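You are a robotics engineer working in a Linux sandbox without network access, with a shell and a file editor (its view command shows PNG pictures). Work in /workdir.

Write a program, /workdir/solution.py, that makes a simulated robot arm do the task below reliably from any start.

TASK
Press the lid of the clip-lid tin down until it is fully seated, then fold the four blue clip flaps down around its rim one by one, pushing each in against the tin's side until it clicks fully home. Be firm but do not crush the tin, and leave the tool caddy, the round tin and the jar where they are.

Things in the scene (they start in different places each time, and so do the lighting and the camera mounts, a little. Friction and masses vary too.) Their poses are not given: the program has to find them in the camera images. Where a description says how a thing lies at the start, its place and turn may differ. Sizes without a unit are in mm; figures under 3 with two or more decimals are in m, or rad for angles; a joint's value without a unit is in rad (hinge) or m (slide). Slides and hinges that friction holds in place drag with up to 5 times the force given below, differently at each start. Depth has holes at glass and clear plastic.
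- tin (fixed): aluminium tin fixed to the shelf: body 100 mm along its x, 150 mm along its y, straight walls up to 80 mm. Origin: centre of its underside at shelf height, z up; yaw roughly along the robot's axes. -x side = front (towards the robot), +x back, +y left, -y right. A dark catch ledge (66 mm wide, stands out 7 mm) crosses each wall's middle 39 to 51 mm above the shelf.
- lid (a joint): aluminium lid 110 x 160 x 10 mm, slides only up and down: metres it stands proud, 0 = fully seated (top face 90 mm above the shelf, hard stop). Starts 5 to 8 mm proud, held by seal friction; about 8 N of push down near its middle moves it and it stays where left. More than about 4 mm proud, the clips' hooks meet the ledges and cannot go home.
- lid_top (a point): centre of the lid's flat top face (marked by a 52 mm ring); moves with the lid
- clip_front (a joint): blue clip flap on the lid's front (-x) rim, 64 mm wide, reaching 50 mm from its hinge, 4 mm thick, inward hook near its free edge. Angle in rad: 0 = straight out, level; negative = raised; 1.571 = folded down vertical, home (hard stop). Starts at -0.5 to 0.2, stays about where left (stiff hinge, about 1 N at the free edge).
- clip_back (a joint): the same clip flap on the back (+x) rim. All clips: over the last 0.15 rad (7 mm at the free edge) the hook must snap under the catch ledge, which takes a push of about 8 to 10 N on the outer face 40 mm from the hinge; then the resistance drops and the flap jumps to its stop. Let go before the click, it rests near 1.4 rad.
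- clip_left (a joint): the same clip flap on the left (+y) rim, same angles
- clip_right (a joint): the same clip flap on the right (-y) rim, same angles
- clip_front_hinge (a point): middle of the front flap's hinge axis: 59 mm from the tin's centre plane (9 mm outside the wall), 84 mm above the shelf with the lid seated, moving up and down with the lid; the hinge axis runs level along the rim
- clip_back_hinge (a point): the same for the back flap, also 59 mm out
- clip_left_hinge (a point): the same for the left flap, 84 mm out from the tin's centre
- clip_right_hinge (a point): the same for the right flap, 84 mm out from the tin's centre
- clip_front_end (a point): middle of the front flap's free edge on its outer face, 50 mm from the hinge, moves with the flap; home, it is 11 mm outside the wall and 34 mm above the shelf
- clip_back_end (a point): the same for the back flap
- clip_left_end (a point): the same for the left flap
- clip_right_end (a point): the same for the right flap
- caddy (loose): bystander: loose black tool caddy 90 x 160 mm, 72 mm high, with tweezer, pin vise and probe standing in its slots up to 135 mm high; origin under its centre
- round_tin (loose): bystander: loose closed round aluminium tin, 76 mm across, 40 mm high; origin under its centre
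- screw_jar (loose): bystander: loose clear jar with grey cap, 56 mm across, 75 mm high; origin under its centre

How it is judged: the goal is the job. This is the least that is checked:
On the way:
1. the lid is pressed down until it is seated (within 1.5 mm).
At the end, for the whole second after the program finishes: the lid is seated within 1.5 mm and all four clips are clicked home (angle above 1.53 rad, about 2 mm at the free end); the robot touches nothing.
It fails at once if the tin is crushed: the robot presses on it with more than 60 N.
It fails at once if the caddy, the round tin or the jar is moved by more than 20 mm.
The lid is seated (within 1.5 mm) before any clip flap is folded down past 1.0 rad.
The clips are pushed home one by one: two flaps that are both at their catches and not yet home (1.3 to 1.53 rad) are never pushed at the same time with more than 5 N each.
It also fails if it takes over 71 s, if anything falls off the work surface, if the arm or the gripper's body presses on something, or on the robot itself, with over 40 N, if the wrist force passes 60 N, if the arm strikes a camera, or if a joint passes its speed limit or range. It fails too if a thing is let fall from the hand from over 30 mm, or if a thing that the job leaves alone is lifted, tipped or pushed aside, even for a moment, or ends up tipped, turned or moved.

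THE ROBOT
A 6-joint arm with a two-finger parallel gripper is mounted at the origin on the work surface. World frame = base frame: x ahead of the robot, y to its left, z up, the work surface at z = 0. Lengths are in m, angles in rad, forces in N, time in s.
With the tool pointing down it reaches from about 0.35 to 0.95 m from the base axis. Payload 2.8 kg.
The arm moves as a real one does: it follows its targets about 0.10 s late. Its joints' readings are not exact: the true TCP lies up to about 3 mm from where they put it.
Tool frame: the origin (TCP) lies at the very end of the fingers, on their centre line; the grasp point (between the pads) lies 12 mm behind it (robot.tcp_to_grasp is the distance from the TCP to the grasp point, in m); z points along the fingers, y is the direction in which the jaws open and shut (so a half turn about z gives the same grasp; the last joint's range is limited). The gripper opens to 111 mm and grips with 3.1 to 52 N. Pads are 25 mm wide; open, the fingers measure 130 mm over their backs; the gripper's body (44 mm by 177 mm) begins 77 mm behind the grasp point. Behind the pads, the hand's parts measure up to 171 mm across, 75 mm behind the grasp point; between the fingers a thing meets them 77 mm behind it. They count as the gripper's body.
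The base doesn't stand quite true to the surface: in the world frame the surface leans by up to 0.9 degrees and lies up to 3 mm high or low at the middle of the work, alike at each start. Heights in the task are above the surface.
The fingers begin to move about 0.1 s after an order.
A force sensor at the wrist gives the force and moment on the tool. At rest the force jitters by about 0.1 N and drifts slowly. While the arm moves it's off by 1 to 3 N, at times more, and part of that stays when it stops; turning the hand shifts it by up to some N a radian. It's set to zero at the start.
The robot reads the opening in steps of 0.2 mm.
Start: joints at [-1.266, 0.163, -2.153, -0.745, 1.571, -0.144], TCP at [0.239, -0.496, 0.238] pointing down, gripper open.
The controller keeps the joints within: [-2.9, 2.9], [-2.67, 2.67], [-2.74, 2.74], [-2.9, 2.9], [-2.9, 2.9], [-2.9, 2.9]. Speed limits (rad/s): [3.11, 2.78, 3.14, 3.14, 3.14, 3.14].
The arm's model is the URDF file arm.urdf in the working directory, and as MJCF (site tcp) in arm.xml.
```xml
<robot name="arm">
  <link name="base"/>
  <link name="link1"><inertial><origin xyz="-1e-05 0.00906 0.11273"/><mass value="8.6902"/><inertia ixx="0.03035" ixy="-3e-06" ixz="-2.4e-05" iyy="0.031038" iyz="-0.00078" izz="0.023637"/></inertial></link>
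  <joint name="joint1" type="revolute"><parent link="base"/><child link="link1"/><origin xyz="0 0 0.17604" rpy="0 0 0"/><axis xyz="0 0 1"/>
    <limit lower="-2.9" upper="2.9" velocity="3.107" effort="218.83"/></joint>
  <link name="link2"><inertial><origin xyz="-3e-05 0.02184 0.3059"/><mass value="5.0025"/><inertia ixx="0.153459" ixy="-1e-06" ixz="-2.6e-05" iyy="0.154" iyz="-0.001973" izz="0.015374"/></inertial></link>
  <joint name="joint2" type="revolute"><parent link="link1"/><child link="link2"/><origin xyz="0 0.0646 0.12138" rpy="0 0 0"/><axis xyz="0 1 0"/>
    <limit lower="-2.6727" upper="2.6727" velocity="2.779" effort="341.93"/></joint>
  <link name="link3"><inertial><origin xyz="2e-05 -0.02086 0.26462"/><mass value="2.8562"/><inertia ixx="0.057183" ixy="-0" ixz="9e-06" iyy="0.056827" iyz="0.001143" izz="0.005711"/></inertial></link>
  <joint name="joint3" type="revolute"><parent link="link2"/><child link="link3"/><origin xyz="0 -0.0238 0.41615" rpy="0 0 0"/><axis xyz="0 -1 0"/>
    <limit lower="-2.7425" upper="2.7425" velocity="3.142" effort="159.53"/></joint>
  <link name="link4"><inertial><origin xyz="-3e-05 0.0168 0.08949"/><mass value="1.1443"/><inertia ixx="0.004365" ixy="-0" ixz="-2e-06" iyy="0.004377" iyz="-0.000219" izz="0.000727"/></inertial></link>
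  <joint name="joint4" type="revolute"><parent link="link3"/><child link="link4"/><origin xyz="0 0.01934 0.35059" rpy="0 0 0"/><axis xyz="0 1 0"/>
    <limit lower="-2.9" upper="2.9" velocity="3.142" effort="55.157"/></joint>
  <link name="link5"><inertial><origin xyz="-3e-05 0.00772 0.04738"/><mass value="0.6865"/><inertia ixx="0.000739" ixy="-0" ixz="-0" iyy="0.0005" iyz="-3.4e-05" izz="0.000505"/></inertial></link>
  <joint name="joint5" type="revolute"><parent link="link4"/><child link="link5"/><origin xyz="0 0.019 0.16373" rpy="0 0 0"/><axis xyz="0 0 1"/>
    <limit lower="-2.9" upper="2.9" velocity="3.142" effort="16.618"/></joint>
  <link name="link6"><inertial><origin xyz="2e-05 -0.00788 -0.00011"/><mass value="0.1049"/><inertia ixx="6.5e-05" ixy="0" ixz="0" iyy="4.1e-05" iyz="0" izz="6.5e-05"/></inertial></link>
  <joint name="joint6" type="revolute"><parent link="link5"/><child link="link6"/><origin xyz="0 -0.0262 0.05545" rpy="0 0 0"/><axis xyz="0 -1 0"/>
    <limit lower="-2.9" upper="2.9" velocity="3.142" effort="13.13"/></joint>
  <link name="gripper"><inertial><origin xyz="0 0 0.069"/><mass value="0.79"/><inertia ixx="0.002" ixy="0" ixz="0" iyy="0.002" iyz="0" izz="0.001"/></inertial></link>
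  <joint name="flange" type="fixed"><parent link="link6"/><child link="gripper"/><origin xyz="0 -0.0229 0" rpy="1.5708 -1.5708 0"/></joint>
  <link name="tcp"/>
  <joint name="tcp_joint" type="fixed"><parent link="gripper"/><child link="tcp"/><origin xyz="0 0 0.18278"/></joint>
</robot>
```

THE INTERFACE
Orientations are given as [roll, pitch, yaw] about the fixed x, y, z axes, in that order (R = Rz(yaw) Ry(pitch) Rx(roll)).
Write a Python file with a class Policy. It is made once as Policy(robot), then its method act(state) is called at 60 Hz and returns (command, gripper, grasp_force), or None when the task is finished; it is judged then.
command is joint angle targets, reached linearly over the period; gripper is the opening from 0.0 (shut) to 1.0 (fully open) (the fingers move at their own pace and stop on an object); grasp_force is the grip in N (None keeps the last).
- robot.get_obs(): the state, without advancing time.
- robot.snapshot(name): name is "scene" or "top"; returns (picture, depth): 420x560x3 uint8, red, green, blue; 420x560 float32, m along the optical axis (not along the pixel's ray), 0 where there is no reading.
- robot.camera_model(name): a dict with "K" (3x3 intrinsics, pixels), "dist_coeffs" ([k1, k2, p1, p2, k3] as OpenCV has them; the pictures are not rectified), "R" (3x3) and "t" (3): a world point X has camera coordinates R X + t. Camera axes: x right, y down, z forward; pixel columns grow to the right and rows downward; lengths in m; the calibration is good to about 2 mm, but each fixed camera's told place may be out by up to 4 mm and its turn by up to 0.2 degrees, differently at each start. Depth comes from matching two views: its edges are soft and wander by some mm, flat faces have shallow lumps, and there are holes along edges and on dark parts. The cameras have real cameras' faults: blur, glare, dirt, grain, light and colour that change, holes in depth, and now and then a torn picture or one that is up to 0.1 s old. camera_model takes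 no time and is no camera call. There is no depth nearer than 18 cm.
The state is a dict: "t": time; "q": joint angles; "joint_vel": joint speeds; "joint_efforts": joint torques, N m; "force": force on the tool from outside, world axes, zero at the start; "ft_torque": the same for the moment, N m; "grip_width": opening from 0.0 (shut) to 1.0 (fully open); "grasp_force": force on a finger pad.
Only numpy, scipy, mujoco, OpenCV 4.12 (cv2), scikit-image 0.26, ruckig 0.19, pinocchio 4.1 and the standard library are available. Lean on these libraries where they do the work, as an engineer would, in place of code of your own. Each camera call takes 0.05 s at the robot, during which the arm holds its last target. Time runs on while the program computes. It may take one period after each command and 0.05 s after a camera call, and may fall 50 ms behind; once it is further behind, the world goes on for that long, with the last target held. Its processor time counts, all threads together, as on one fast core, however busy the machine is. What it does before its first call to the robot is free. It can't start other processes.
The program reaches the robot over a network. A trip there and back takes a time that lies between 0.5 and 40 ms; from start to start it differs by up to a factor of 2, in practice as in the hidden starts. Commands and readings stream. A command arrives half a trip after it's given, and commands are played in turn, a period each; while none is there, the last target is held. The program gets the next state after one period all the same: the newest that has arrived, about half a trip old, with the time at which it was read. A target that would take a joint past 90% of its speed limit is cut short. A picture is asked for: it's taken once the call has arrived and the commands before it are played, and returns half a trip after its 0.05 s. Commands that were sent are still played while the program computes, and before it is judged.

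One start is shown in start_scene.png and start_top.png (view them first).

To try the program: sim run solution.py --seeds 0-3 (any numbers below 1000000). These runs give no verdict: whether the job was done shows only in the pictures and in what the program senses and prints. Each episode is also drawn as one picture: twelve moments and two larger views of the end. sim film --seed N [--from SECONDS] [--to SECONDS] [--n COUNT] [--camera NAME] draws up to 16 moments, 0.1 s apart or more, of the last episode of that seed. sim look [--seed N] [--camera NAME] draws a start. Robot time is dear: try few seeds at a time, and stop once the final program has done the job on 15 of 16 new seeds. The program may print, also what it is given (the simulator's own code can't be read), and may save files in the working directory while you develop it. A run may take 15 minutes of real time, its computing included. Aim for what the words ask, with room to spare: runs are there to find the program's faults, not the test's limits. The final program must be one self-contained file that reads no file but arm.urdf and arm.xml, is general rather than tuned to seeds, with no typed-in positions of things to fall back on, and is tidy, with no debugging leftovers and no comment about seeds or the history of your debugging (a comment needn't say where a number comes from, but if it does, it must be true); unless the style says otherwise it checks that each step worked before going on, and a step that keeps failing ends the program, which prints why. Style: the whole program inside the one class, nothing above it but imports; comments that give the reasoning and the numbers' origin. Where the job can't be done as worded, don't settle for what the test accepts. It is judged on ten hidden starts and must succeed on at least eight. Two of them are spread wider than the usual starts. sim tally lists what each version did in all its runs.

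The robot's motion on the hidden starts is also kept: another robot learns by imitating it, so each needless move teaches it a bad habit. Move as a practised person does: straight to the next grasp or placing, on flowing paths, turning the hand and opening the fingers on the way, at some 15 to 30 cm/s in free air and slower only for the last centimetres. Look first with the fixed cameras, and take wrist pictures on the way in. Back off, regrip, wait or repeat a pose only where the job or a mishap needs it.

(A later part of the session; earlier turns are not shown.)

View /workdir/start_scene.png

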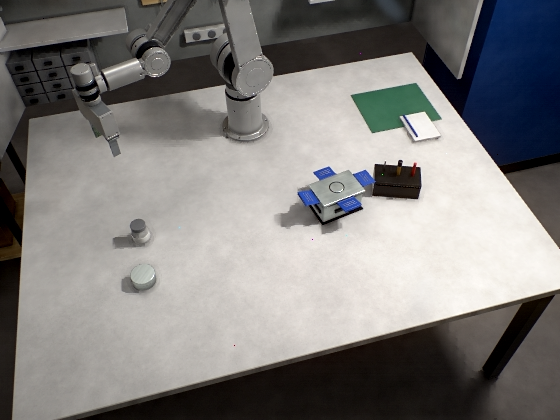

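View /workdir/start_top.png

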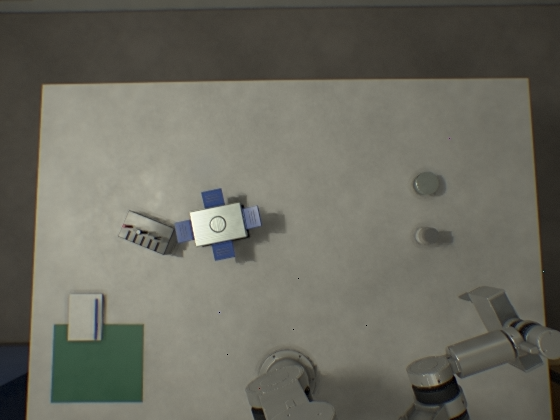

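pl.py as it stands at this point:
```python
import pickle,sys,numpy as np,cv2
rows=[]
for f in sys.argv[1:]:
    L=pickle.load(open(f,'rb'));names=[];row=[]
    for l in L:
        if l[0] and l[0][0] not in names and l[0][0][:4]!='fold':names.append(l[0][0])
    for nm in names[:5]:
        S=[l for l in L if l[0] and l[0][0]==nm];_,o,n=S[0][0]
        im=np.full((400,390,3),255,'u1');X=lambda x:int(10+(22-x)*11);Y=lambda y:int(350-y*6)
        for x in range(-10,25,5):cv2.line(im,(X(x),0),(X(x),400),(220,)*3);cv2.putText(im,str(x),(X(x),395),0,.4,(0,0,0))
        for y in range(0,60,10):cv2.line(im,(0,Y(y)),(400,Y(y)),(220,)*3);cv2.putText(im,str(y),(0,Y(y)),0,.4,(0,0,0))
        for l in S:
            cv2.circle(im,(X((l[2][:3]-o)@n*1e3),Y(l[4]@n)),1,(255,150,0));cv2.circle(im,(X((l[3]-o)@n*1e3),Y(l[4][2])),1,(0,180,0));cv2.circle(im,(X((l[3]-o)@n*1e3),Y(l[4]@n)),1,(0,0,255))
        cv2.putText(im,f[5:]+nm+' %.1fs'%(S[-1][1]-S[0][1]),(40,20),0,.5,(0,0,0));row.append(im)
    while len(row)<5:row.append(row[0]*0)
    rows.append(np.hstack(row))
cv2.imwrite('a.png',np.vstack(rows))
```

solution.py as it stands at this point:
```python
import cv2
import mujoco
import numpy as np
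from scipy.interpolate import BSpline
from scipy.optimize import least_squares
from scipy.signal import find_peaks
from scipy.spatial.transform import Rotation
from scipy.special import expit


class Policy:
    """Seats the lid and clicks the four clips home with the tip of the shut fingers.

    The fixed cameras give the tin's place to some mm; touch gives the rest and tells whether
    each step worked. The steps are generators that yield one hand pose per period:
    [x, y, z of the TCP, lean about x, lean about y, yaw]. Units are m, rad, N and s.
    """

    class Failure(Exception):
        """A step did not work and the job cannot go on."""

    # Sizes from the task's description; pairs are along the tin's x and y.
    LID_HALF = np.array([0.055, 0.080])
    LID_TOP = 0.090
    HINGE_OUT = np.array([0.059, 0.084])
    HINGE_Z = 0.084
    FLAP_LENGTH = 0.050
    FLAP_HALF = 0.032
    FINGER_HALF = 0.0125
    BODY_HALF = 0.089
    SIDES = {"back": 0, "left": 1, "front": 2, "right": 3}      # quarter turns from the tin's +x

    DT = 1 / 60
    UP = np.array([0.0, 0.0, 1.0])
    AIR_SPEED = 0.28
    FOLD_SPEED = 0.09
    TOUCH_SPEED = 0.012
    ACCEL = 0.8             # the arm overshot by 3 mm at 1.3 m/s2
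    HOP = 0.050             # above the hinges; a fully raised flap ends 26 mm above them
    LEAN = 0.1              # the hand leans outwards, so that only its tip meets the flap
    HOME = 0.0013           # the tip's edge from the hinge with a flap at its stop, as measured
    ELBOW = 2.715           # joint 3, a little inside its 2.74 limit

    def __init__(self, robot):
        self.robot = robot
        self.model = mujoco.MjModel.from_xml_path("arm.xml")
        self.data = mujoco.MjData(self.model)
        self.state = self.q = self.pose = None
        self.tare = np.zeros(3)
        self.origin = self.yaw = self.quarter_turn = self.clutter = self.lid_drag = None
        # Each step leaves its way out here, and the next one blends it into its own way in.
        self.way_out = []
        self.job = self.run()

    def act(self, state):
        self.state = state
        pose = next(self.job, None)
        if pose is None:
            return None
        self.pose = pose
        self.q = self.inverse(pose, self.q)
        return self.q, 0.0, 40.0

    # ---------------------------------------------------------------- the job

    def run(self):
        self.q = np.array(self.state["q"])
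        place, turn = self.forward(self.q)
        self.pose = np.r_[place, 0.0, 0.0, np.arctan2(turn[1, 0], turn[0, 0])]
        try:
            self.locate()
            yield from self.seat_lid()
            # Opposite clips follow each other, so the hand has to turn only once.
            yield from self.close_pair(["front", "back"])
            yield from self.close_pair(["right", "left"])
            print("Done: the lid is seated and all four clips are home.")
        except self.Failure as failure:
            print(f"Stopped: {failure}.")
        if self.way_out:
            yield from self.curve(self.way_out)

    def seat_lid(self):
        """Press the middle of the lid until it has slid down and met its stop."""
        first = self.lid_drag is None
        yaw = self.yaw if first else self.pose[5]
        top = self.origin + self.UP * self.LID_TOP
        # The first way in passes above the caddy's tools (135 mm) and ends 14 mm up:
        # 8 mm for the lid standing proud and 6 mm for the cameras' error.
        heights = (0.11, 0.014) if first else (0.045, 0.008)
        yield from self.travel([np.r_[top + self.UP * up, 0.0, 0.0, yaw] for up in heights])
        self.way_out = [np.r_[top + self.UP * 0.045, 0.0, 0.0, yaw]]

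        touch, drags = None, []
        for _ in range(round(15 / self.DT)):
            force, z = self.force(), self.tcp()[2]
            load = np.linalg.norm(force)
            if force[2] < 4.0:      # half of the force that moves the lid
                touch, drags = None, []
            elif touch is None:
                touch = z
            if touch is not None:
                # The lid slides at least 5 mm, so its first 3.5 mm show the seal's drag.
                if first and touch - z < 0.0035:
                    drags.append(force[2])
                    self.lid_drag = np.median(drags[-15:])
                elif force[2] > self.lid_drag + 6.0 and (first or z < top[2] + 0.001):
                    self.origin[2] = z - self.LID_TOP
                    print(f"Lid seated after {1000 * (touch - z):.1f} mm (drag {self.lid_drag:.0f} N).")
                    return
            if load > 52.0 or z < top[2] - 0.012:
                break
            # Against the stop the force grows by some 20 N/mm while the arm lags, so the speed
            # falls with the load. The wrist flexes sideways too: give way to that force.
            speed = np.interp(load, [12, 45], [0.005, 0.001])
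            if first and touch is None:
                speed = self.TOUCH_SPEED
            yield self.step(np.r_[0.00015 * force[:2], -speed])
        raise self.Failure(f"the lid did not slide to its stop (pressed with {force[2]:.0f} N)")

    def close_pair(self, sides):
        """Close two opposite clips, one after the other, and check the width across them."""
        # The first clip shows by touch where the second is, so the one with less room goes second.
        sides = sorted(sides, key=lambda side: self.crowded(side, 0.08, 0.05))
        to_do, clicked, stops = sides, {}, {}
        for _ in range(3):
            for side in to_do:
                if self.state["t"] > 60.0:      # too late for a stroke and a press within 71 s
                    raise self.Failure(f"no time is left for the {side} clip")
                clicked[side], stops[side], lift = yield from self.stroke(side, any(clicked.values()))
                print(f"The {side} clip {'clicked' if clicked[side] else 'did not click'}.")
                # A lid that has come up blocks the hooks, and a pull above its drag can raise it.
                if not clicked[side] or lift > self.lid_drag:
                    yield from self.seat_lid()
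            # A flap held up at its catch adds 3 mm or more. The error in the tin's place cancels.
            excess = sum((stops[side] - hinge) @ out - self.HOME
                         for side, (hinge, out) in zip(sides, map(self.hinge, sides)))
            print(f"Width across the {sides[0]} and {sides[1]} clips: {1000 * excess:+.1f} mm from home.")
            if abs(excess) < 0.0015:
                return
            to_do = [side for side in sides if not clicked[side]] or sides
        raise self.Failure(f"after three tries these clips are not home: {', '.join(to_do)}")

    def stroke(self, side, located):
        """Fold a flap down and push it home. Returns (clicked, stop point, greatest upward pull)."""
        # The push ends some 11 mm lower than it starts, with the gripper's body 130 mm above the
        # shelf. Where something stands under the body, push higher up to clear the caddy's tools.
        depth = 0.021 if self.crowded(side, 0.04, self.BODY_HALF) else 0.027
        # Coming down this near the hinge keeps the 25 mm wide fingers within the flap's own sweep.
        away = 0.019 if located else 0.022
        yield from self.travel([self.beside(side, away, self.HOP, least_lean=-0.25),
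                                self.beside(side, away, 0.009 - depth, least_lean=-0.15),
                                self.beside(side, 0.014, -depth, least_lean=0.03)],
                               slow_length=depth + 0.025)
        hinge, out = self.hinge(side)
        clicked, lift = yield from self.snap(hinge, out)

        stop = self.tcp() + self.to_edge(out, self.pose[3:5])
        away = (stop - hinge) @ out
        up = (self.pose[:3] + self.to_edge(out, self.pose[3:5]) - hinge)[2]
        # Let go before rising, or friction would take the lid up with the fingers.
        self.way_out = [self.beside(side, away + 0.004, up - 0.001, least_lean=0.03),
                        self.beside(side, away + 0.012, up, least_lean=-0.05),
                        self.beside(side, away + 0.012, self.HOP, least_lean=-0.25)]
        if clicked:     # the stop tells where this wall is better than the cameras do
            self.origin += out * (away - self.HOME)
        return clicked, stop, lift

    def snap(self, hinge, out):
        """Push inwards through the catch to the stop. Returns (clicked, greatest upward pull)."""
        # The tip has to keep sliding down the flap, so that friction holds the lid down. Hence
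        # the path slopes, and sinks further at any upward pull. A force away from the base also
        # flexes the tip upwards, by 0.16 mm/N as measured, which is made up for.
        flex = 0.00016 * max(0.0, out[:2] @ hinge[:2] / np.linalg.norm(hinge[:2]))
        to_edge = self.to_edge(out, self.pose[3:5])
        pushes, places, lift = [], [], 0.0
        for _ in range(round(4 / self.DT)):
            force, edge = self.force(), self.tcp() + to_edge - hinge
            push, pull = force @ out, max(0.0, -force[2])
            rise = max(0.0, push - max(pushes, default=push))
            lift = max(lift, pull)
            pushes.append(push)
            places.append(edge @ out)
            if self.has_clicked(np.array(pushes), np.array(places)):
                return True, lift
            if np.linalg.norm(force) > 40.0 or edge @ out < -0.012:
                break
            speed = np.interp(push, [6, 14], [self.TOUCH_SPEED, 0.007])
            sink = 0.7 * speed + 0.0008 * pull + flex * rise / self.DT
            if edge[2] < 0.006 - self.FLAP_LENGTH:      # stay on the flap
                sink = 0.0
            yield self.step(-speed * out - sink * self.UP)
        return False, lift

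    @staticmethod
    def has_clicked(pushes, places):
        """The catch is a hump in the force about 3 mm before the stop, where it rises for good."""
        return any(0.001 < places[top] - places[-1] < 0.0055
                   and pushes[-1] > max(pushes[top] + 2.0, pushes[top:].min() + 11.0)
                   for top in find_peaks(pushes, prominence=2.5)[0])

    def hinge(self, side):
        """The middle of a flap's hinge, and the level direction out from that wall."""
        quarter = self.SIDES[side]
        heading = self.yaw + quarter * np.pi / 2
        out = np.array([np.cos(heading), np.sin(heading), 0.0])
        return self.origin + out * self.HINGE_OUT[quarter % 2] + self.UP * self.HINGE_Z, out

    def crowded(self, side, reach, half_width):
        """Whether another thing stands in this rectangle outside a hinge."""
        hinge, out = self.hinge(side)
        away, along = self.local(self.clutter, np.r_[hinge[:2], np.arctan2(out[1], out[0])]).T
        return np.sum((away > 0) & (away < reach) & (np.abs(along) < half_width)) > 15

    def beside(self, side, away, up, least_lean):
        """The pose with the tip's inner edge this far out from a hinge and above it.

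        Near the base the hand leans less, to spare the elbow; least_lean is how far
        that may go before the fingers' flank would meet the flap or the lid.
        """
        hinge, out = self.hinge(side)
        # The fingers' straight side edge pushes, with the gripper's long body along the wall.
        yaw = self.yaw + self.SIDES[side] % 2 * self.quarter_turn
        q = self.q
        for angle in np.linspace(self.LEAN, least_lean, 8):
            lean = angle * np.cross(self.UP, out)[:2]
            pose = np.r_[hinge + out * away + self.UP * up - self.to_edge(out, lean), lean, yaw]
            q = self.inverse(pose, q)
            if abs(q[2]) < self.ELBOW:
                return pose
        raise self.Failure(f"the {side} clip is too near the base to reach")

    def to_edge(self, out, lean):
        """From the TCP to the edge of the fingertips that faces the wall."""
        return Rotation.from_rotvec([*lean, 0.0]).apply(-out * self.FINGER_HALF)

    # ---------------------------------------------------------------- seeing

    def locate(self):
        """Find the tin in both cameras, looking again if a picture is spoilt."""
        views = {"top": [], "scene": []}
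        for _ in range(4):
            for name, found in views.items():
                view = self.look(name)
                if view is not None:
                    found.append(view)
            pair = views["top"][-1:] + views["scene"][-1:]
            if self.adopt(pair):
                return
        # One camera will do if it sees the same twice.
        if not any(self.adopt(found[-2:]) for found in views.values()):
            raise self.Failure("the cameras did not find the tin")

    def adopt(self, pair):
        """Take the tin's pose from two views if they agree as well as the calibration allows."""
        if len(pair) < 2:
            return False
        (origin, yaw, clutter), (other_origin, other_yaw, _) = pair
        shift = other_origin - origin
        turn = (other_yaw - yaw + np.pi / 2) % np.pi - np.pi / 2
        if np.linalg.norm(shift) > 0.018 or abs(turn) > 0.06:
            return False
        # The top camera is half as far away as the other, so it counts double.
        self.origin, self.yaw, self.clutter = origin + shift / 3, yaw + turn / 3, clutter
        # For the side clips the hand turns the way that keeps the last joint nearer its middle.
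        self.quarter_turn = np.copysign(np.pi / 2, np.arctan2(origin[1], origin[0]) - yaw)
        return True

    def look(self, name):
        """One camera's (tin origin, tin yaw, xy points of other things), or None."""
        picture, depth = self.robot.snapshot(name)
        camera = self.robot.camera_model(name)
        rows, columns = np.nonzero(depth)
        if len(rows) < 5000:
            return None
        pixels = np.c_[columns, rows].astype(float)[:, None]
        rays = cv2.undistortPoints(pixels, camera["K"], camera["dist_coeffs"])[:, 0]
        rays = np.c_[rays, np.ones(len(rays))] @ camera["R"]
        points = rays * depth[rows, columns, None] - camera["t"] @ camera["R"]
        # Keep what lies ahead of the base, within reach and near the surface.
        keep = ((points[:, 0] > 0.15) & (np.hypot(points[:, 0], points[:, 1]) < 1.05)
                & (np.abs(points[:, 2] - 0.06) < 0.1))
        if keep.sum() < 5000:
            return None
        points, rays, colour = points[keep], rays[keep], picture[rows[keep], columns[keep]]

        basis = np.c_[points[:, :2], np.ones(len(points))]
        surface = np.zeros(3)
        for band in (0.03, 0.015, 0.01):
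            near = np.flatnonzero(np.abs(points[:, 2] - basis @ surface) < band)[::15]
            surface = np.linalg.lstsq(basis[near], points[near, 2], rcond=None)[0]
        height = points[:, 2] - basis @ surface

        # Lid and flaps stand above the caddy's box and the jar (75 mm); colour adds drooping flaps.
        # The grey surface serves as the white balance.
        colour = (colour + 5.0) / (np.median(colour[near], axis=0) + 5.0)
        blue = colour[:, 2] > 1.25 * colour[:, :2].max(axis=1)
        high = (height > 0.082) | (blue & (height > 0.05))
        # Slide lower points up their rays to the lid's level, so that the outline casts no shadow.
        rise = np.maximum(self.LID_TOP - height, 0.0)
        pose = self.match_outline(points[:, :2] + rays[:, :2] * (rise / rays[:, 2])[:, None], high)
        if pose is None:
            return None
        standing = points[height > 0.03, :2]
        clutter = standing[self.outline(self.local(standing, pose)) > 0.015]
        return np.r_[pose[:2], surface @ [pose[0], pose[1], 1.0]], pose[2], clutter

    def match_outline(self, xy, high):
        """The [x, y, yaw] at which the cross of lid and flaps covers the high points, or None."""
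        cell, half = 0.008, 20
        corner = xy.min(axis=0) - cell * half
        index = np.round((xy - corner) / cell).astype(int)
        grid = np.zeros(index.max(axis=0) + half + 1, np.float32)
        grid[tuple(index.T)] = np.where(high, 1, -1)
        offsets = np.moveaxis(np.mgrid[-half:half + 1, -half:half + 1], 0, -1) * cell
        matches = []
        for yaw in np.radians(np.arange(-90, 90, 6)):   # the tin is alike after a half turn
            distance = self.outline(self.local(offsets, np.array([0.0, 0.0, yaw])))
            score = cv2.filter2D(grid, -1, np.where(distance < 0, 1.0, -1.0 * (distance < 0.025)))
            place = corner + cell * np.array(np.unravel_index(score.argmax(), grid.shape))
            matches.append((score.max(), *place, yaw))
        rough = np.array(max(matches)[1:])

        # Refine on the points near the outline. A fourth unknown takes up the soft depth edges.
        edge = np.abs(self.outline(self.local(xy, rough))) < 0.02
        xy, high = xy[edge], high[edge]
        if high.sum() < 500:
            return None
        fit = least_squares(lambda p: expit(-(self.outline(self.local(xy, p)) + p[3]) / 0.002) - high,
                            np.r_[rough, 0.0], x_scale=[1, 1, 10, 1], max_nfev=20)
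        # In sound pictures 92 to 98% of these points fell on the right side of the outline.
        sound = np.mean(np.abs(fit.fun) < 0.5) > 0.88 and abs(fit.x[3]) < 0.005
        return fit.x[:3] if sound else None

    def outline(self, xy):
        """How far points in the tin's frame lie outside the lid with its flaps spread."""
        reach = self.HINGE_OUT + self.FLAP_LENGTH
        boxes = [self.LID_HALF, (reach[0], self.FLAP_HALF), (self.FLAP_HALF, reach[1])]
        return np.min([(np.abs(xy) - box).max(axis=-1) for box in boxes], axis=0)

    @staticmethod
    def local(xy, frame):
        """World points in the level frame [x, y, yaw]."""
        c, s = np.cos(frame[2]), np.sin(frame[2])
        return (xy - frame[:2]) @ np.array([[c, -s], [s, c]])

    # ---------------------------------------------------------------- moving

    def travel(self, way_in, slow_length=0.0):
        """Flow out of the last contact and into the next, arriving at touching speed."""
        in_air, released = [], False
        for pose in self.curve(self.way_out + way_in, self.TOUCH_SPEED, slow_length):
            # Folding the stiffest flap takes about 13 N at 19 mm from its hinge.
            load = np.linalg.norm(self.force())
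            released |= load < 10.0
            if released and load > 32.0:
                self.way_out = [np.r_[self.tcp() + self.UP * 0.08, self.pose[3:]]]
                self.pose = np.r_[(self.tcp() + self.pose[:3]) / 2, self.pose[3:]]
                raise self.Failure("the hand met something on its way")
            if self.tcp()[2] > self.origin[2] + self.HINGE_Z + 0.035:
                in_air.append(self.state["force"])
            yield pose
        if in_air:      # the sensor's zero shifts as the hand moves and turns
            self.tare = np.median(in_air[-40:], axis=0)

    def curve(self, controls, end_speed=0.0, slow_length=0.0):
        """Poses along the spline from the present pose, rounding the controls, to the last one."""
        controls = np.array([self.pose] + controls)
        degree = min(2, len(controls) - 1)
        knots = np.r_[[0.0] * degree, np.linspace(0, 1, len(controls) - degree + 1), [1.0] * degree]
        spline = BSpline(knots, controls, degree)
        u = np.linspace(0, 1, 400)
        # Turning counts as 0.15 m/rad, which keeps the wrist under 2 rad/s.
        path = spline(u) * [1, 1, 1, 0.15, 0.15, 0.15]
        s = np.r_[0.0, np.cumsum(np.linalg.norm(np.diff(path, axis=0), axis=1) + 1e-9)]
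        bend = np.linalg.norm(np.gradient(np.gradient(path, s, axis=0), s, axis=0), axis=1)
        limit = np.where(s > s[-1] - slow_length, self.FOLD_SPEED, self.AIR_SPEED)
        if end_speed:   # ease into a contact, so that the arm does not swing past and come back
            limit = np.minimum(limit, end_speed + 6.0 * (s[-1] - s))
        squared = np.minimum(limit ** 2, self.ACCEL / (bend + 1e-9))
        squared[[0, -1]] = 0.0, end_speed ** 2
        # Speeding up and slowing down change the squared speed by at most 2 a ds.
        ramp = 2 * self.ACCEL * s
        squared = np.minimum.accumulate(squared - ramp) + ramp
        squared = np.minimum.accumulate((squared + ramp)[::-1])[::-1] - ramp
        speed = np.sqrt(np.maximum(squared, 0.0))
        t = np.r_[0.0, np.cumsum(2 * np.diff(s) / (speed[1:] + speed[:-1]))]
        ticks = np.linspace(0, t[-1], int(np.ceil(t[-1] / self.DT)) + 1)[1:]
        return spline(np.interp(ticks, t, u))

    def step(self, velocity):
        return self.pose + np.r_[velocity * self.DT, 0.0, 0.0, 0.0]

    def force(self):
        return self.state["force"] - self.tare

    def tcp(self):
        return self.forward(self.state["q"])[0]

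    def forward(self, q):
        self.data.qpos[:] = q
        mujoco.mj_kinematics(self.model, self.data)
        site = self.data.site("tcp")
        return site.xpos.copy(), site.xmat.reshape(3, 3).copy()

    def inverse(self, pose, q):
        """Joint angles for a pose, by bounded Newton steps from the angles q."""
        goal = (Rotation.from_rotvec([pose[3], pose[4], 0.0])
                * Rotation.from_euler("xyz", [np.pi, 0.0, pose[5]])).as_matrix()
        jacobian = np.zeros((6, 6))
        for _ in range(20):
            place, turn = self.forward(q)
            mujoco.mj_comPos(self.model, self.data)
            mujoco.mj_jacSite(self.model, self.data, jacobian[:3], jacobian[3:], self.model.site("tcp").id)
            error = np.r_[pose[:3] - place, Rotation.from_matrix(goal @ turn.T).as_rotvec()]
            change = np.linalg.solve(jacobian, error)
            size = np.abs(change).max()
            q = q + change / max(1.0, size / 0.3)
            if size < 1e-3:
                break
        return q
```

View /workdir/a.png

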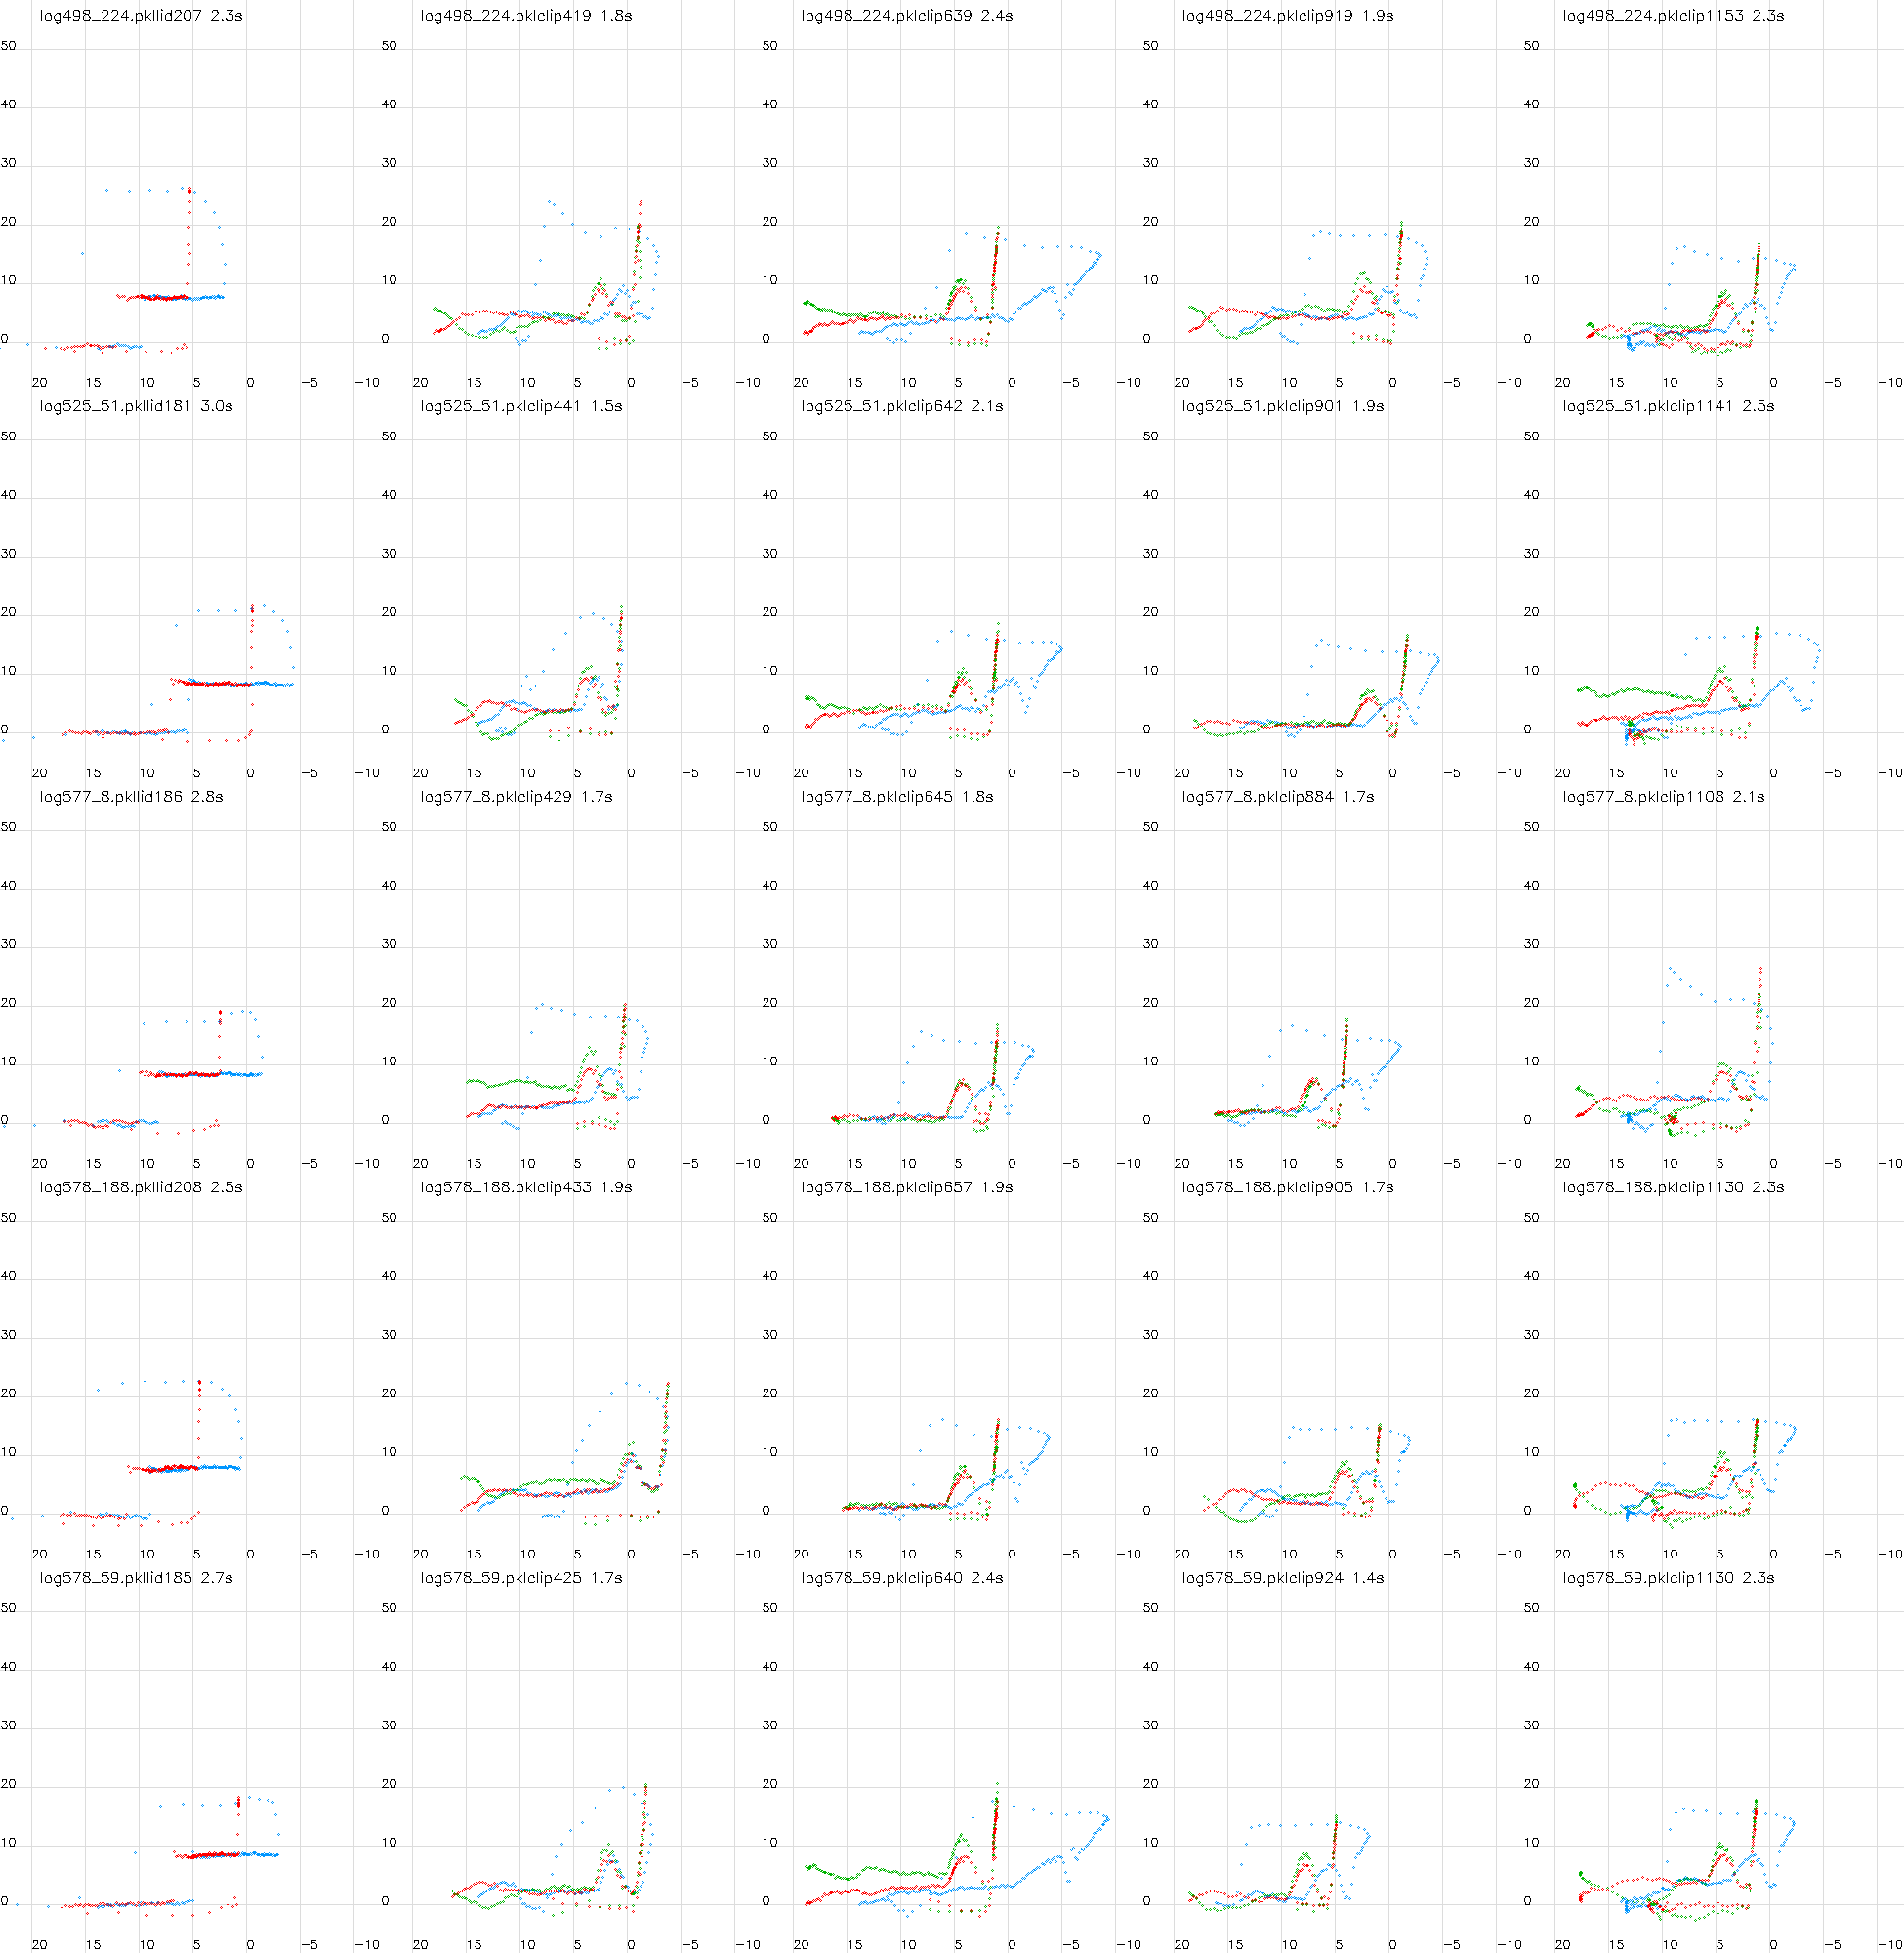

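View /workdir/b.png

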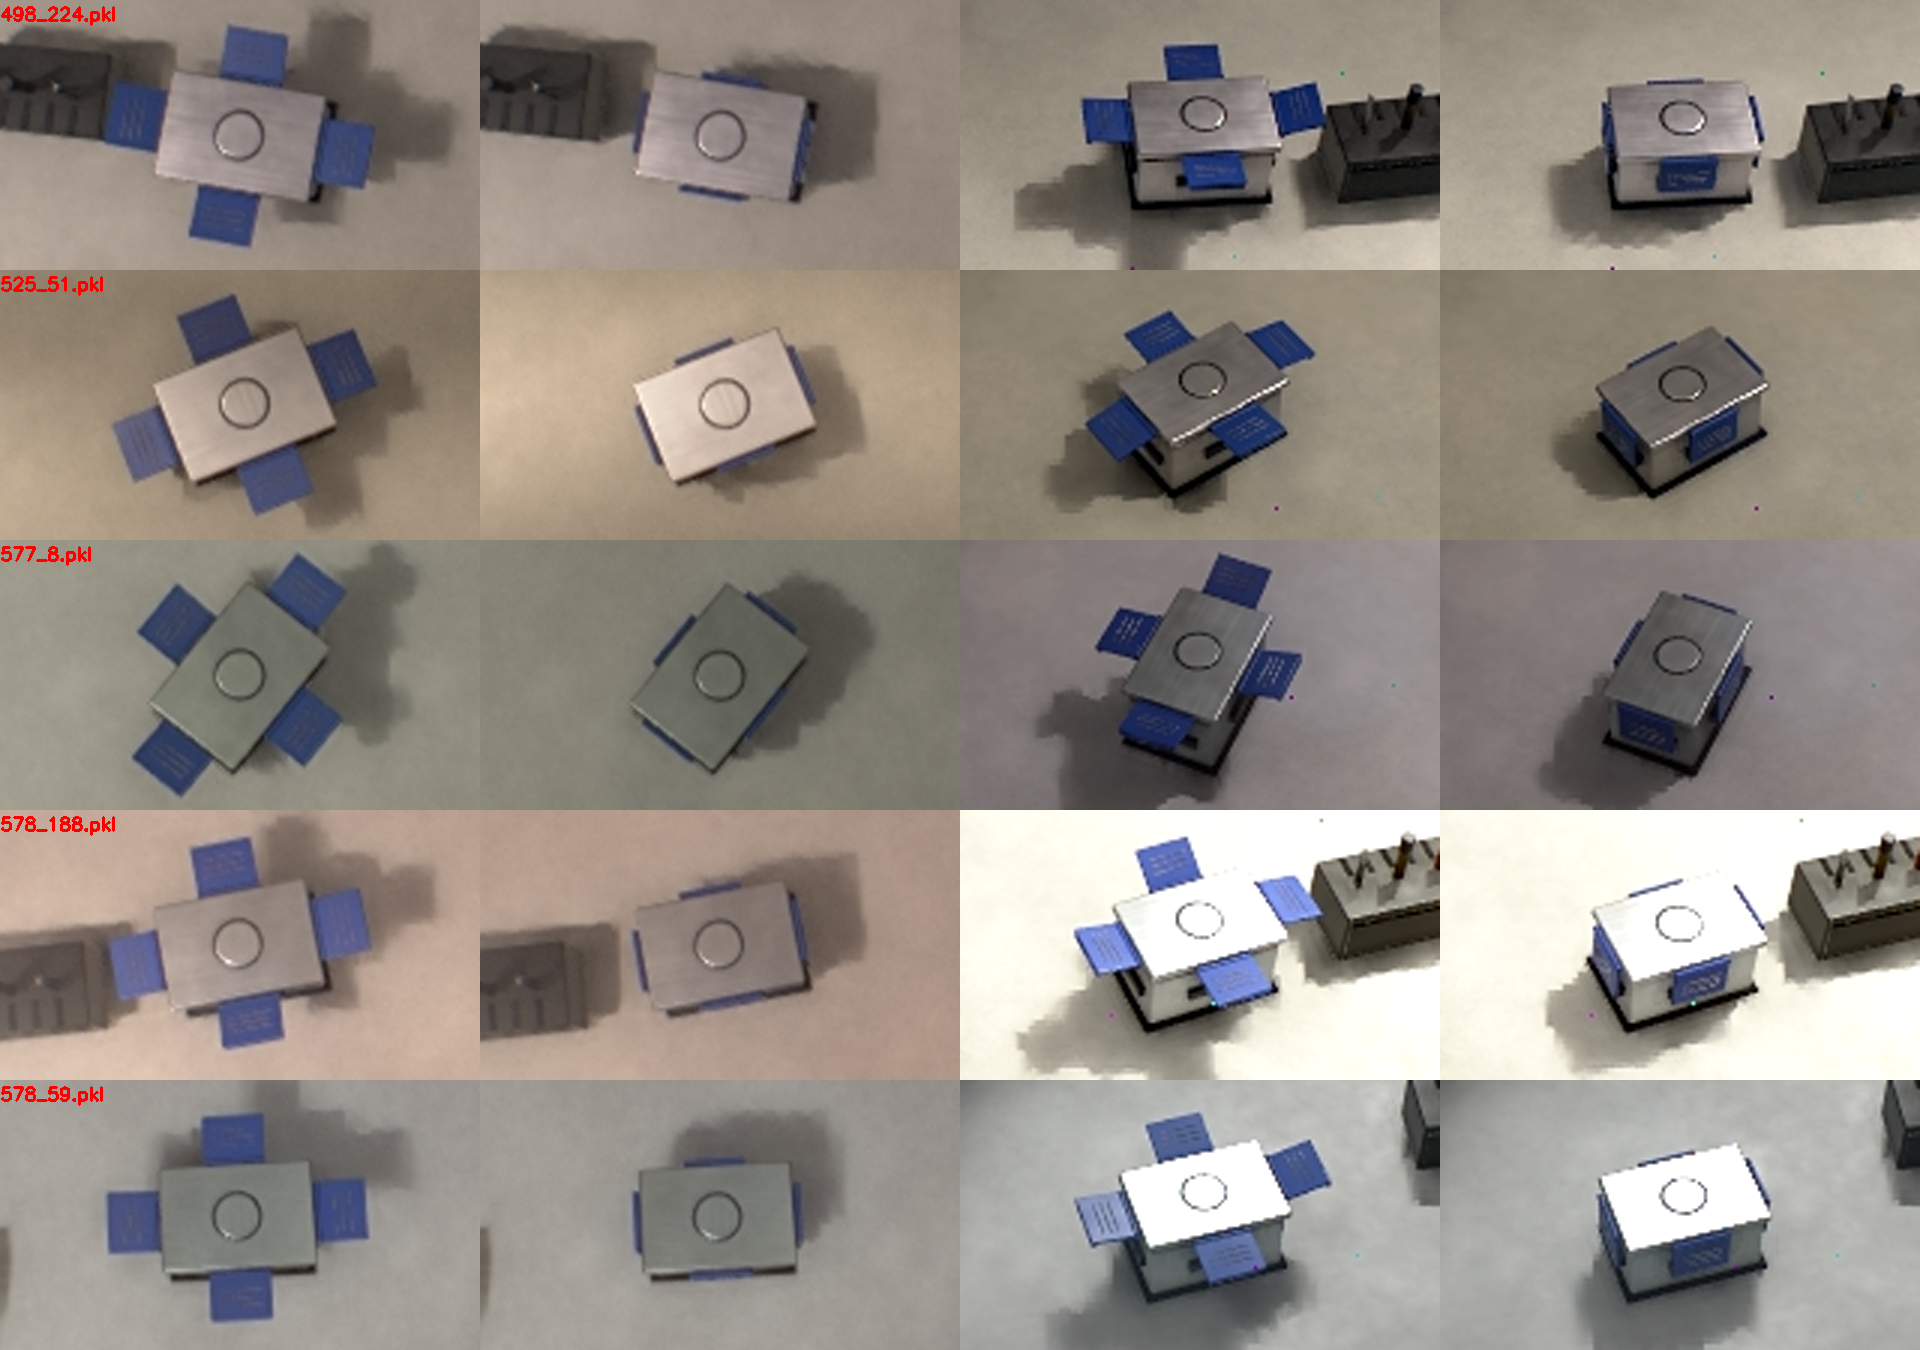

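```bash
cd /workdir; python3 - <<'E'
s=open('solution.py').read()
def rep(a,b):
    global s
    assert s.count(a)==1,a
    s=s.replace(a,b)
rep("ends 14 mm up","ends 16 mm up");rep("and 6 mm for the cameras' error","and 8 mm for the error of cameras and arm");rep("(0.11, 0.014)","(0.11, 0.016)")
rep("its first 3.5 mm","its first 2 mm");rep("touch - z < 0.0035","touch - z < 0.002")
rep("> 0.018 or abs(turn) > 0.06","> 0.024 or abs(turn) > 0.07")
rep("round(4 / self.DT)","round(5 / self.DT)")
rep('> 60.0:      # too','> 58.0:      # too')
rep("        if in_air:      #","        self.way_out = way_in[::-1]\n        if in_air:      #")
open('solution.py','w').write(s)
E
cat solution.py dbg_tail.py > dbg.py; cp dbg.py f1.py; cp dbg.py f2.py
cat >> f1.py <<'E'
D=Policy
class Policy(D):
    ELBOW=2.597
    def crowded(s,*a):return True
    def run(s):
        yield from super().run()
        yield from s.curve([np.r_[.22,-.335,.2,0,0,-1],np.r_[.22,-.335,.05,0,0,-1]])
        for i in range(40):yield s.pose
        print('folded',s.q.round(2),(s.state['q']-s.q).round(4),s.state['joint_efforts'].round(1))
E
cat >> f2.py <<'E'
D=Policy
class Policy(D):
    n=0
    def snap(s,h,o):
        s.n+=1
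        if s.n==1:   # give up before the catch
            for i in range(35):yield s.step(-.012*(o+.7*s.UP))
            return False,0.
        return (yield from super().snap(h,o))
    def has_clicked(s,a,b):  # miss the click of the first side clip
        return s.n!=4 and super().has_clicked(a,b)
E
rm data/log* data/end*; sim run f1.py --seeds 132; sim run f2.py --seeds 151; sim run dbg.py --seeds 120,140,150 | grep -v 'clip clicked'; python3 pl.py data/log525*
```

```text
seed 132: ran (16.47 s, 0.37 s of it while the program computed)
  peaks (forces smoothed over 0.04 s; joint_speed as a share of its limit): {'wrist_N': 24.62, 'joint_speed': 0.56}
  printed:
    top 525.6 51.6 0.4 yaw 20.4 gap 0.187
    scene 524.3 52.4 -3.5 yaw 20.5 gap 0.022
    525_51 [('back', True), ('left', True), ('front', True), ('right', True)]
    Lid seated after 7.6 mm (drag 8 N).
    Stopped: the front clip is too near the base to reach.
    finish 6.925
    Lid seated after 0.1 mm (drag 8 N).
    PROBE dz 0.02
    folded [-1.19  0.68 -2.72 -1.82  1.57 -0.19] [-0.0001 -0.0023  0.0003  0.0005  0.      0.    ] [ 14.7 -29.9 -10.   -8.5  -0.1   0.7]
    min Fz -2.8 max|q| [1.27 0.68 2.71 1.82 1.57 0.41]
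seed 132 drawn, picture: /workdir/pics/film_22_132.png
1 run
seed 151: ran (38.37 s, 0.33 s of it while the program computed)
  peaks (forces smoothed over 0.04 s; joint_speed as a share of its limit): {'wrist_N': 41.79, 'joint_speed': 0.57}
  printed:
    top 600.2 -129.6 5.4 yaw -18.6 gap 0.111
    scene 598.9 -128.6 -4.0 yaw -19.7 gap 0.020
    599_-129 []
    Lid seated after 6.5 mm (drag 8 N).
    The front clip did not click.
    Lid seated after 0.0 mm (drag 8 N).
       t 14.5 away 5.3 depth -33.7 lift 0.0 lean 0.10
    The back clip clicked.
    Width across the front and back clips: +11.2 mm from home.
       t 17.9 away 1.2 depth -34.6 lift 0.8 lean 0.10
    The front clip clicked.
    Width across the front and back clips: -0.1 mm from home.
       t 22.6 away -0.3 depth -39.4 lift 0.8 lean 0.10
    The right clip did not click.
    Lid seated after 0.1 mm (drag 8 N).
       t 29.3 away 2.0 depth -36.7 lift 0.0 lean 0.10
    The left clip clicked.
    Width across the right and left clips: -0.9 mm from home.
    Done: the lid is seated and all four clips are home.
    finish 30.1417
    Lid seated after 0.0 mm (drag 8 N).
    PROBE dz 0.04
    min Fz -3.3 max|q| [1.27 0.81 2.43 1.66 1.67 1.81]
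seed 151 drawn, picture: /workdir/pics/film_23_151.png
1 run
seed 120: ran (29.74 s, 0.35 s of it while the program computed)
  peaks (forces smoothed over 0.04 s; joint_speed as a share of its limit): {'wrist_N': 26.91, 'joint_speed': 0.6}
  printed:
    top 567.8 -203.2 -0.6 yaw 17.7 gap 0.060
    scene 570.3 -200.5 0.2 yaw 18.8 gap 0.022
    568_-202 []
    Lid seated after 6.8 mm (drag 9 N).
       t 8.8 away 0.0 depth -37.4 lift 0.0 lean 0.10
       t 12.6 away 1.1 depth -36.9 lift 0.0 lean 0.10
    Width across the front and back clips: -0.2 mm from home.
       t 17.1 away -3.8 depth -40.6 lift 0.0 lean 0.10
       t 20.8 away 1.3 depth -35.6 lift 1.2 lean 0.10
    Width across the right and left clips: -0.0 mm from home.
    Done: the lid is seated and all four clips are home.
    finish 21.65
    Lid seated after 0.0 mm (drag 9 N).
    PROBE dz -0.04
    min Fz -3.2 max|q| [1.27 0.78 2.37 1.55 1.65 0.98]
seed 140: ran (30.54 s, 0.38 s of it while the program computed)
  peaks (forces smoothed over 0.04 s; joint_speed as a share of its limit): {'wrist_N': 25.5, 'joint_speed': 0.59}
  printed:
    top 538.2 88.6 -0.7 yaw 3.8 gap 0.103
    scene 538.5 89.3 -1.6 yaw 2.8 gap 0.022
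    538_88 []
    Lid seated after 6.9 mm (drag 7 N).
       t 9.4 away -0.4 depth -37.0 lift 1.2 lean 0.10
       t 13.2 away 1.1 depth -36.9 lift 0.0 lean 0.10
    Width across the front and back clips: -0.2 mm from home.
       t 17.1 away 1.4 depth -36.5 lift 1.3 lean 0.10
       t 20.9 away 1.3 depth -37.2 lift 1.3 lean 0.10
    Width across the right and left clips: -0.0 mm from home.
    Done: the lid is seated and all four clips are home.
    finish 21.7667
    Lid seated after 0.0 mm (drag 7 N).
    PROBE dz 0.0
    min Fz -2.8 max|q| [1.27 0.78 2.62 1.87 1.67 1.87]
seed 150: ran (30.34 s, 0.36 s of it while the program computed)
  peaks (forces smoothed over 0.04 s; joint_speed as a share of its limit): {'wrist_N': 33.1, 'joint_speed': 0.59}
  printed:
    top 504.6 170.5 -7.8 yaw 5.5 gap 0.085
    scene 515.5 169.9 -6.4 yaw 4.4 gap 0.022
    508_170 []
    Lid seated after 7.0 mm (drag 8 N).
       t 8.9 away 1.4 depth -34.7 lift 2.5 lean 0.10
       t 12.8 away 1.1 depth -37.6 lift 0.0 lean 0.10
    Width across the front and back clips: -0.2 mm from home.
       t 16.9 away -0.9 depth -38.4 lift 1.2 lean 0.10
       t 20.5 away 1.4 depth -36.4 lift 1.3 lean 0.10
    Width across the right and left clips: +0.1 mm from home.
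    Done: the lid is seated and all four clips are home.
    finish 21.375
    Lid seated after 0.1 mm (drag 8 N).
    PROBE dz -0.0
    min Fz -3.3 max|q| [1.27 0.78 2.64 1.9  1.67 1.75]
seed 120 drawn, picture: /workdir/pics/film_26_120.png
seed 140 drawn, picture: /workdir/pics/film_26_140.png
seed 150 drawn, picture: /workdir/pics/film_26_150.png
3 run
```

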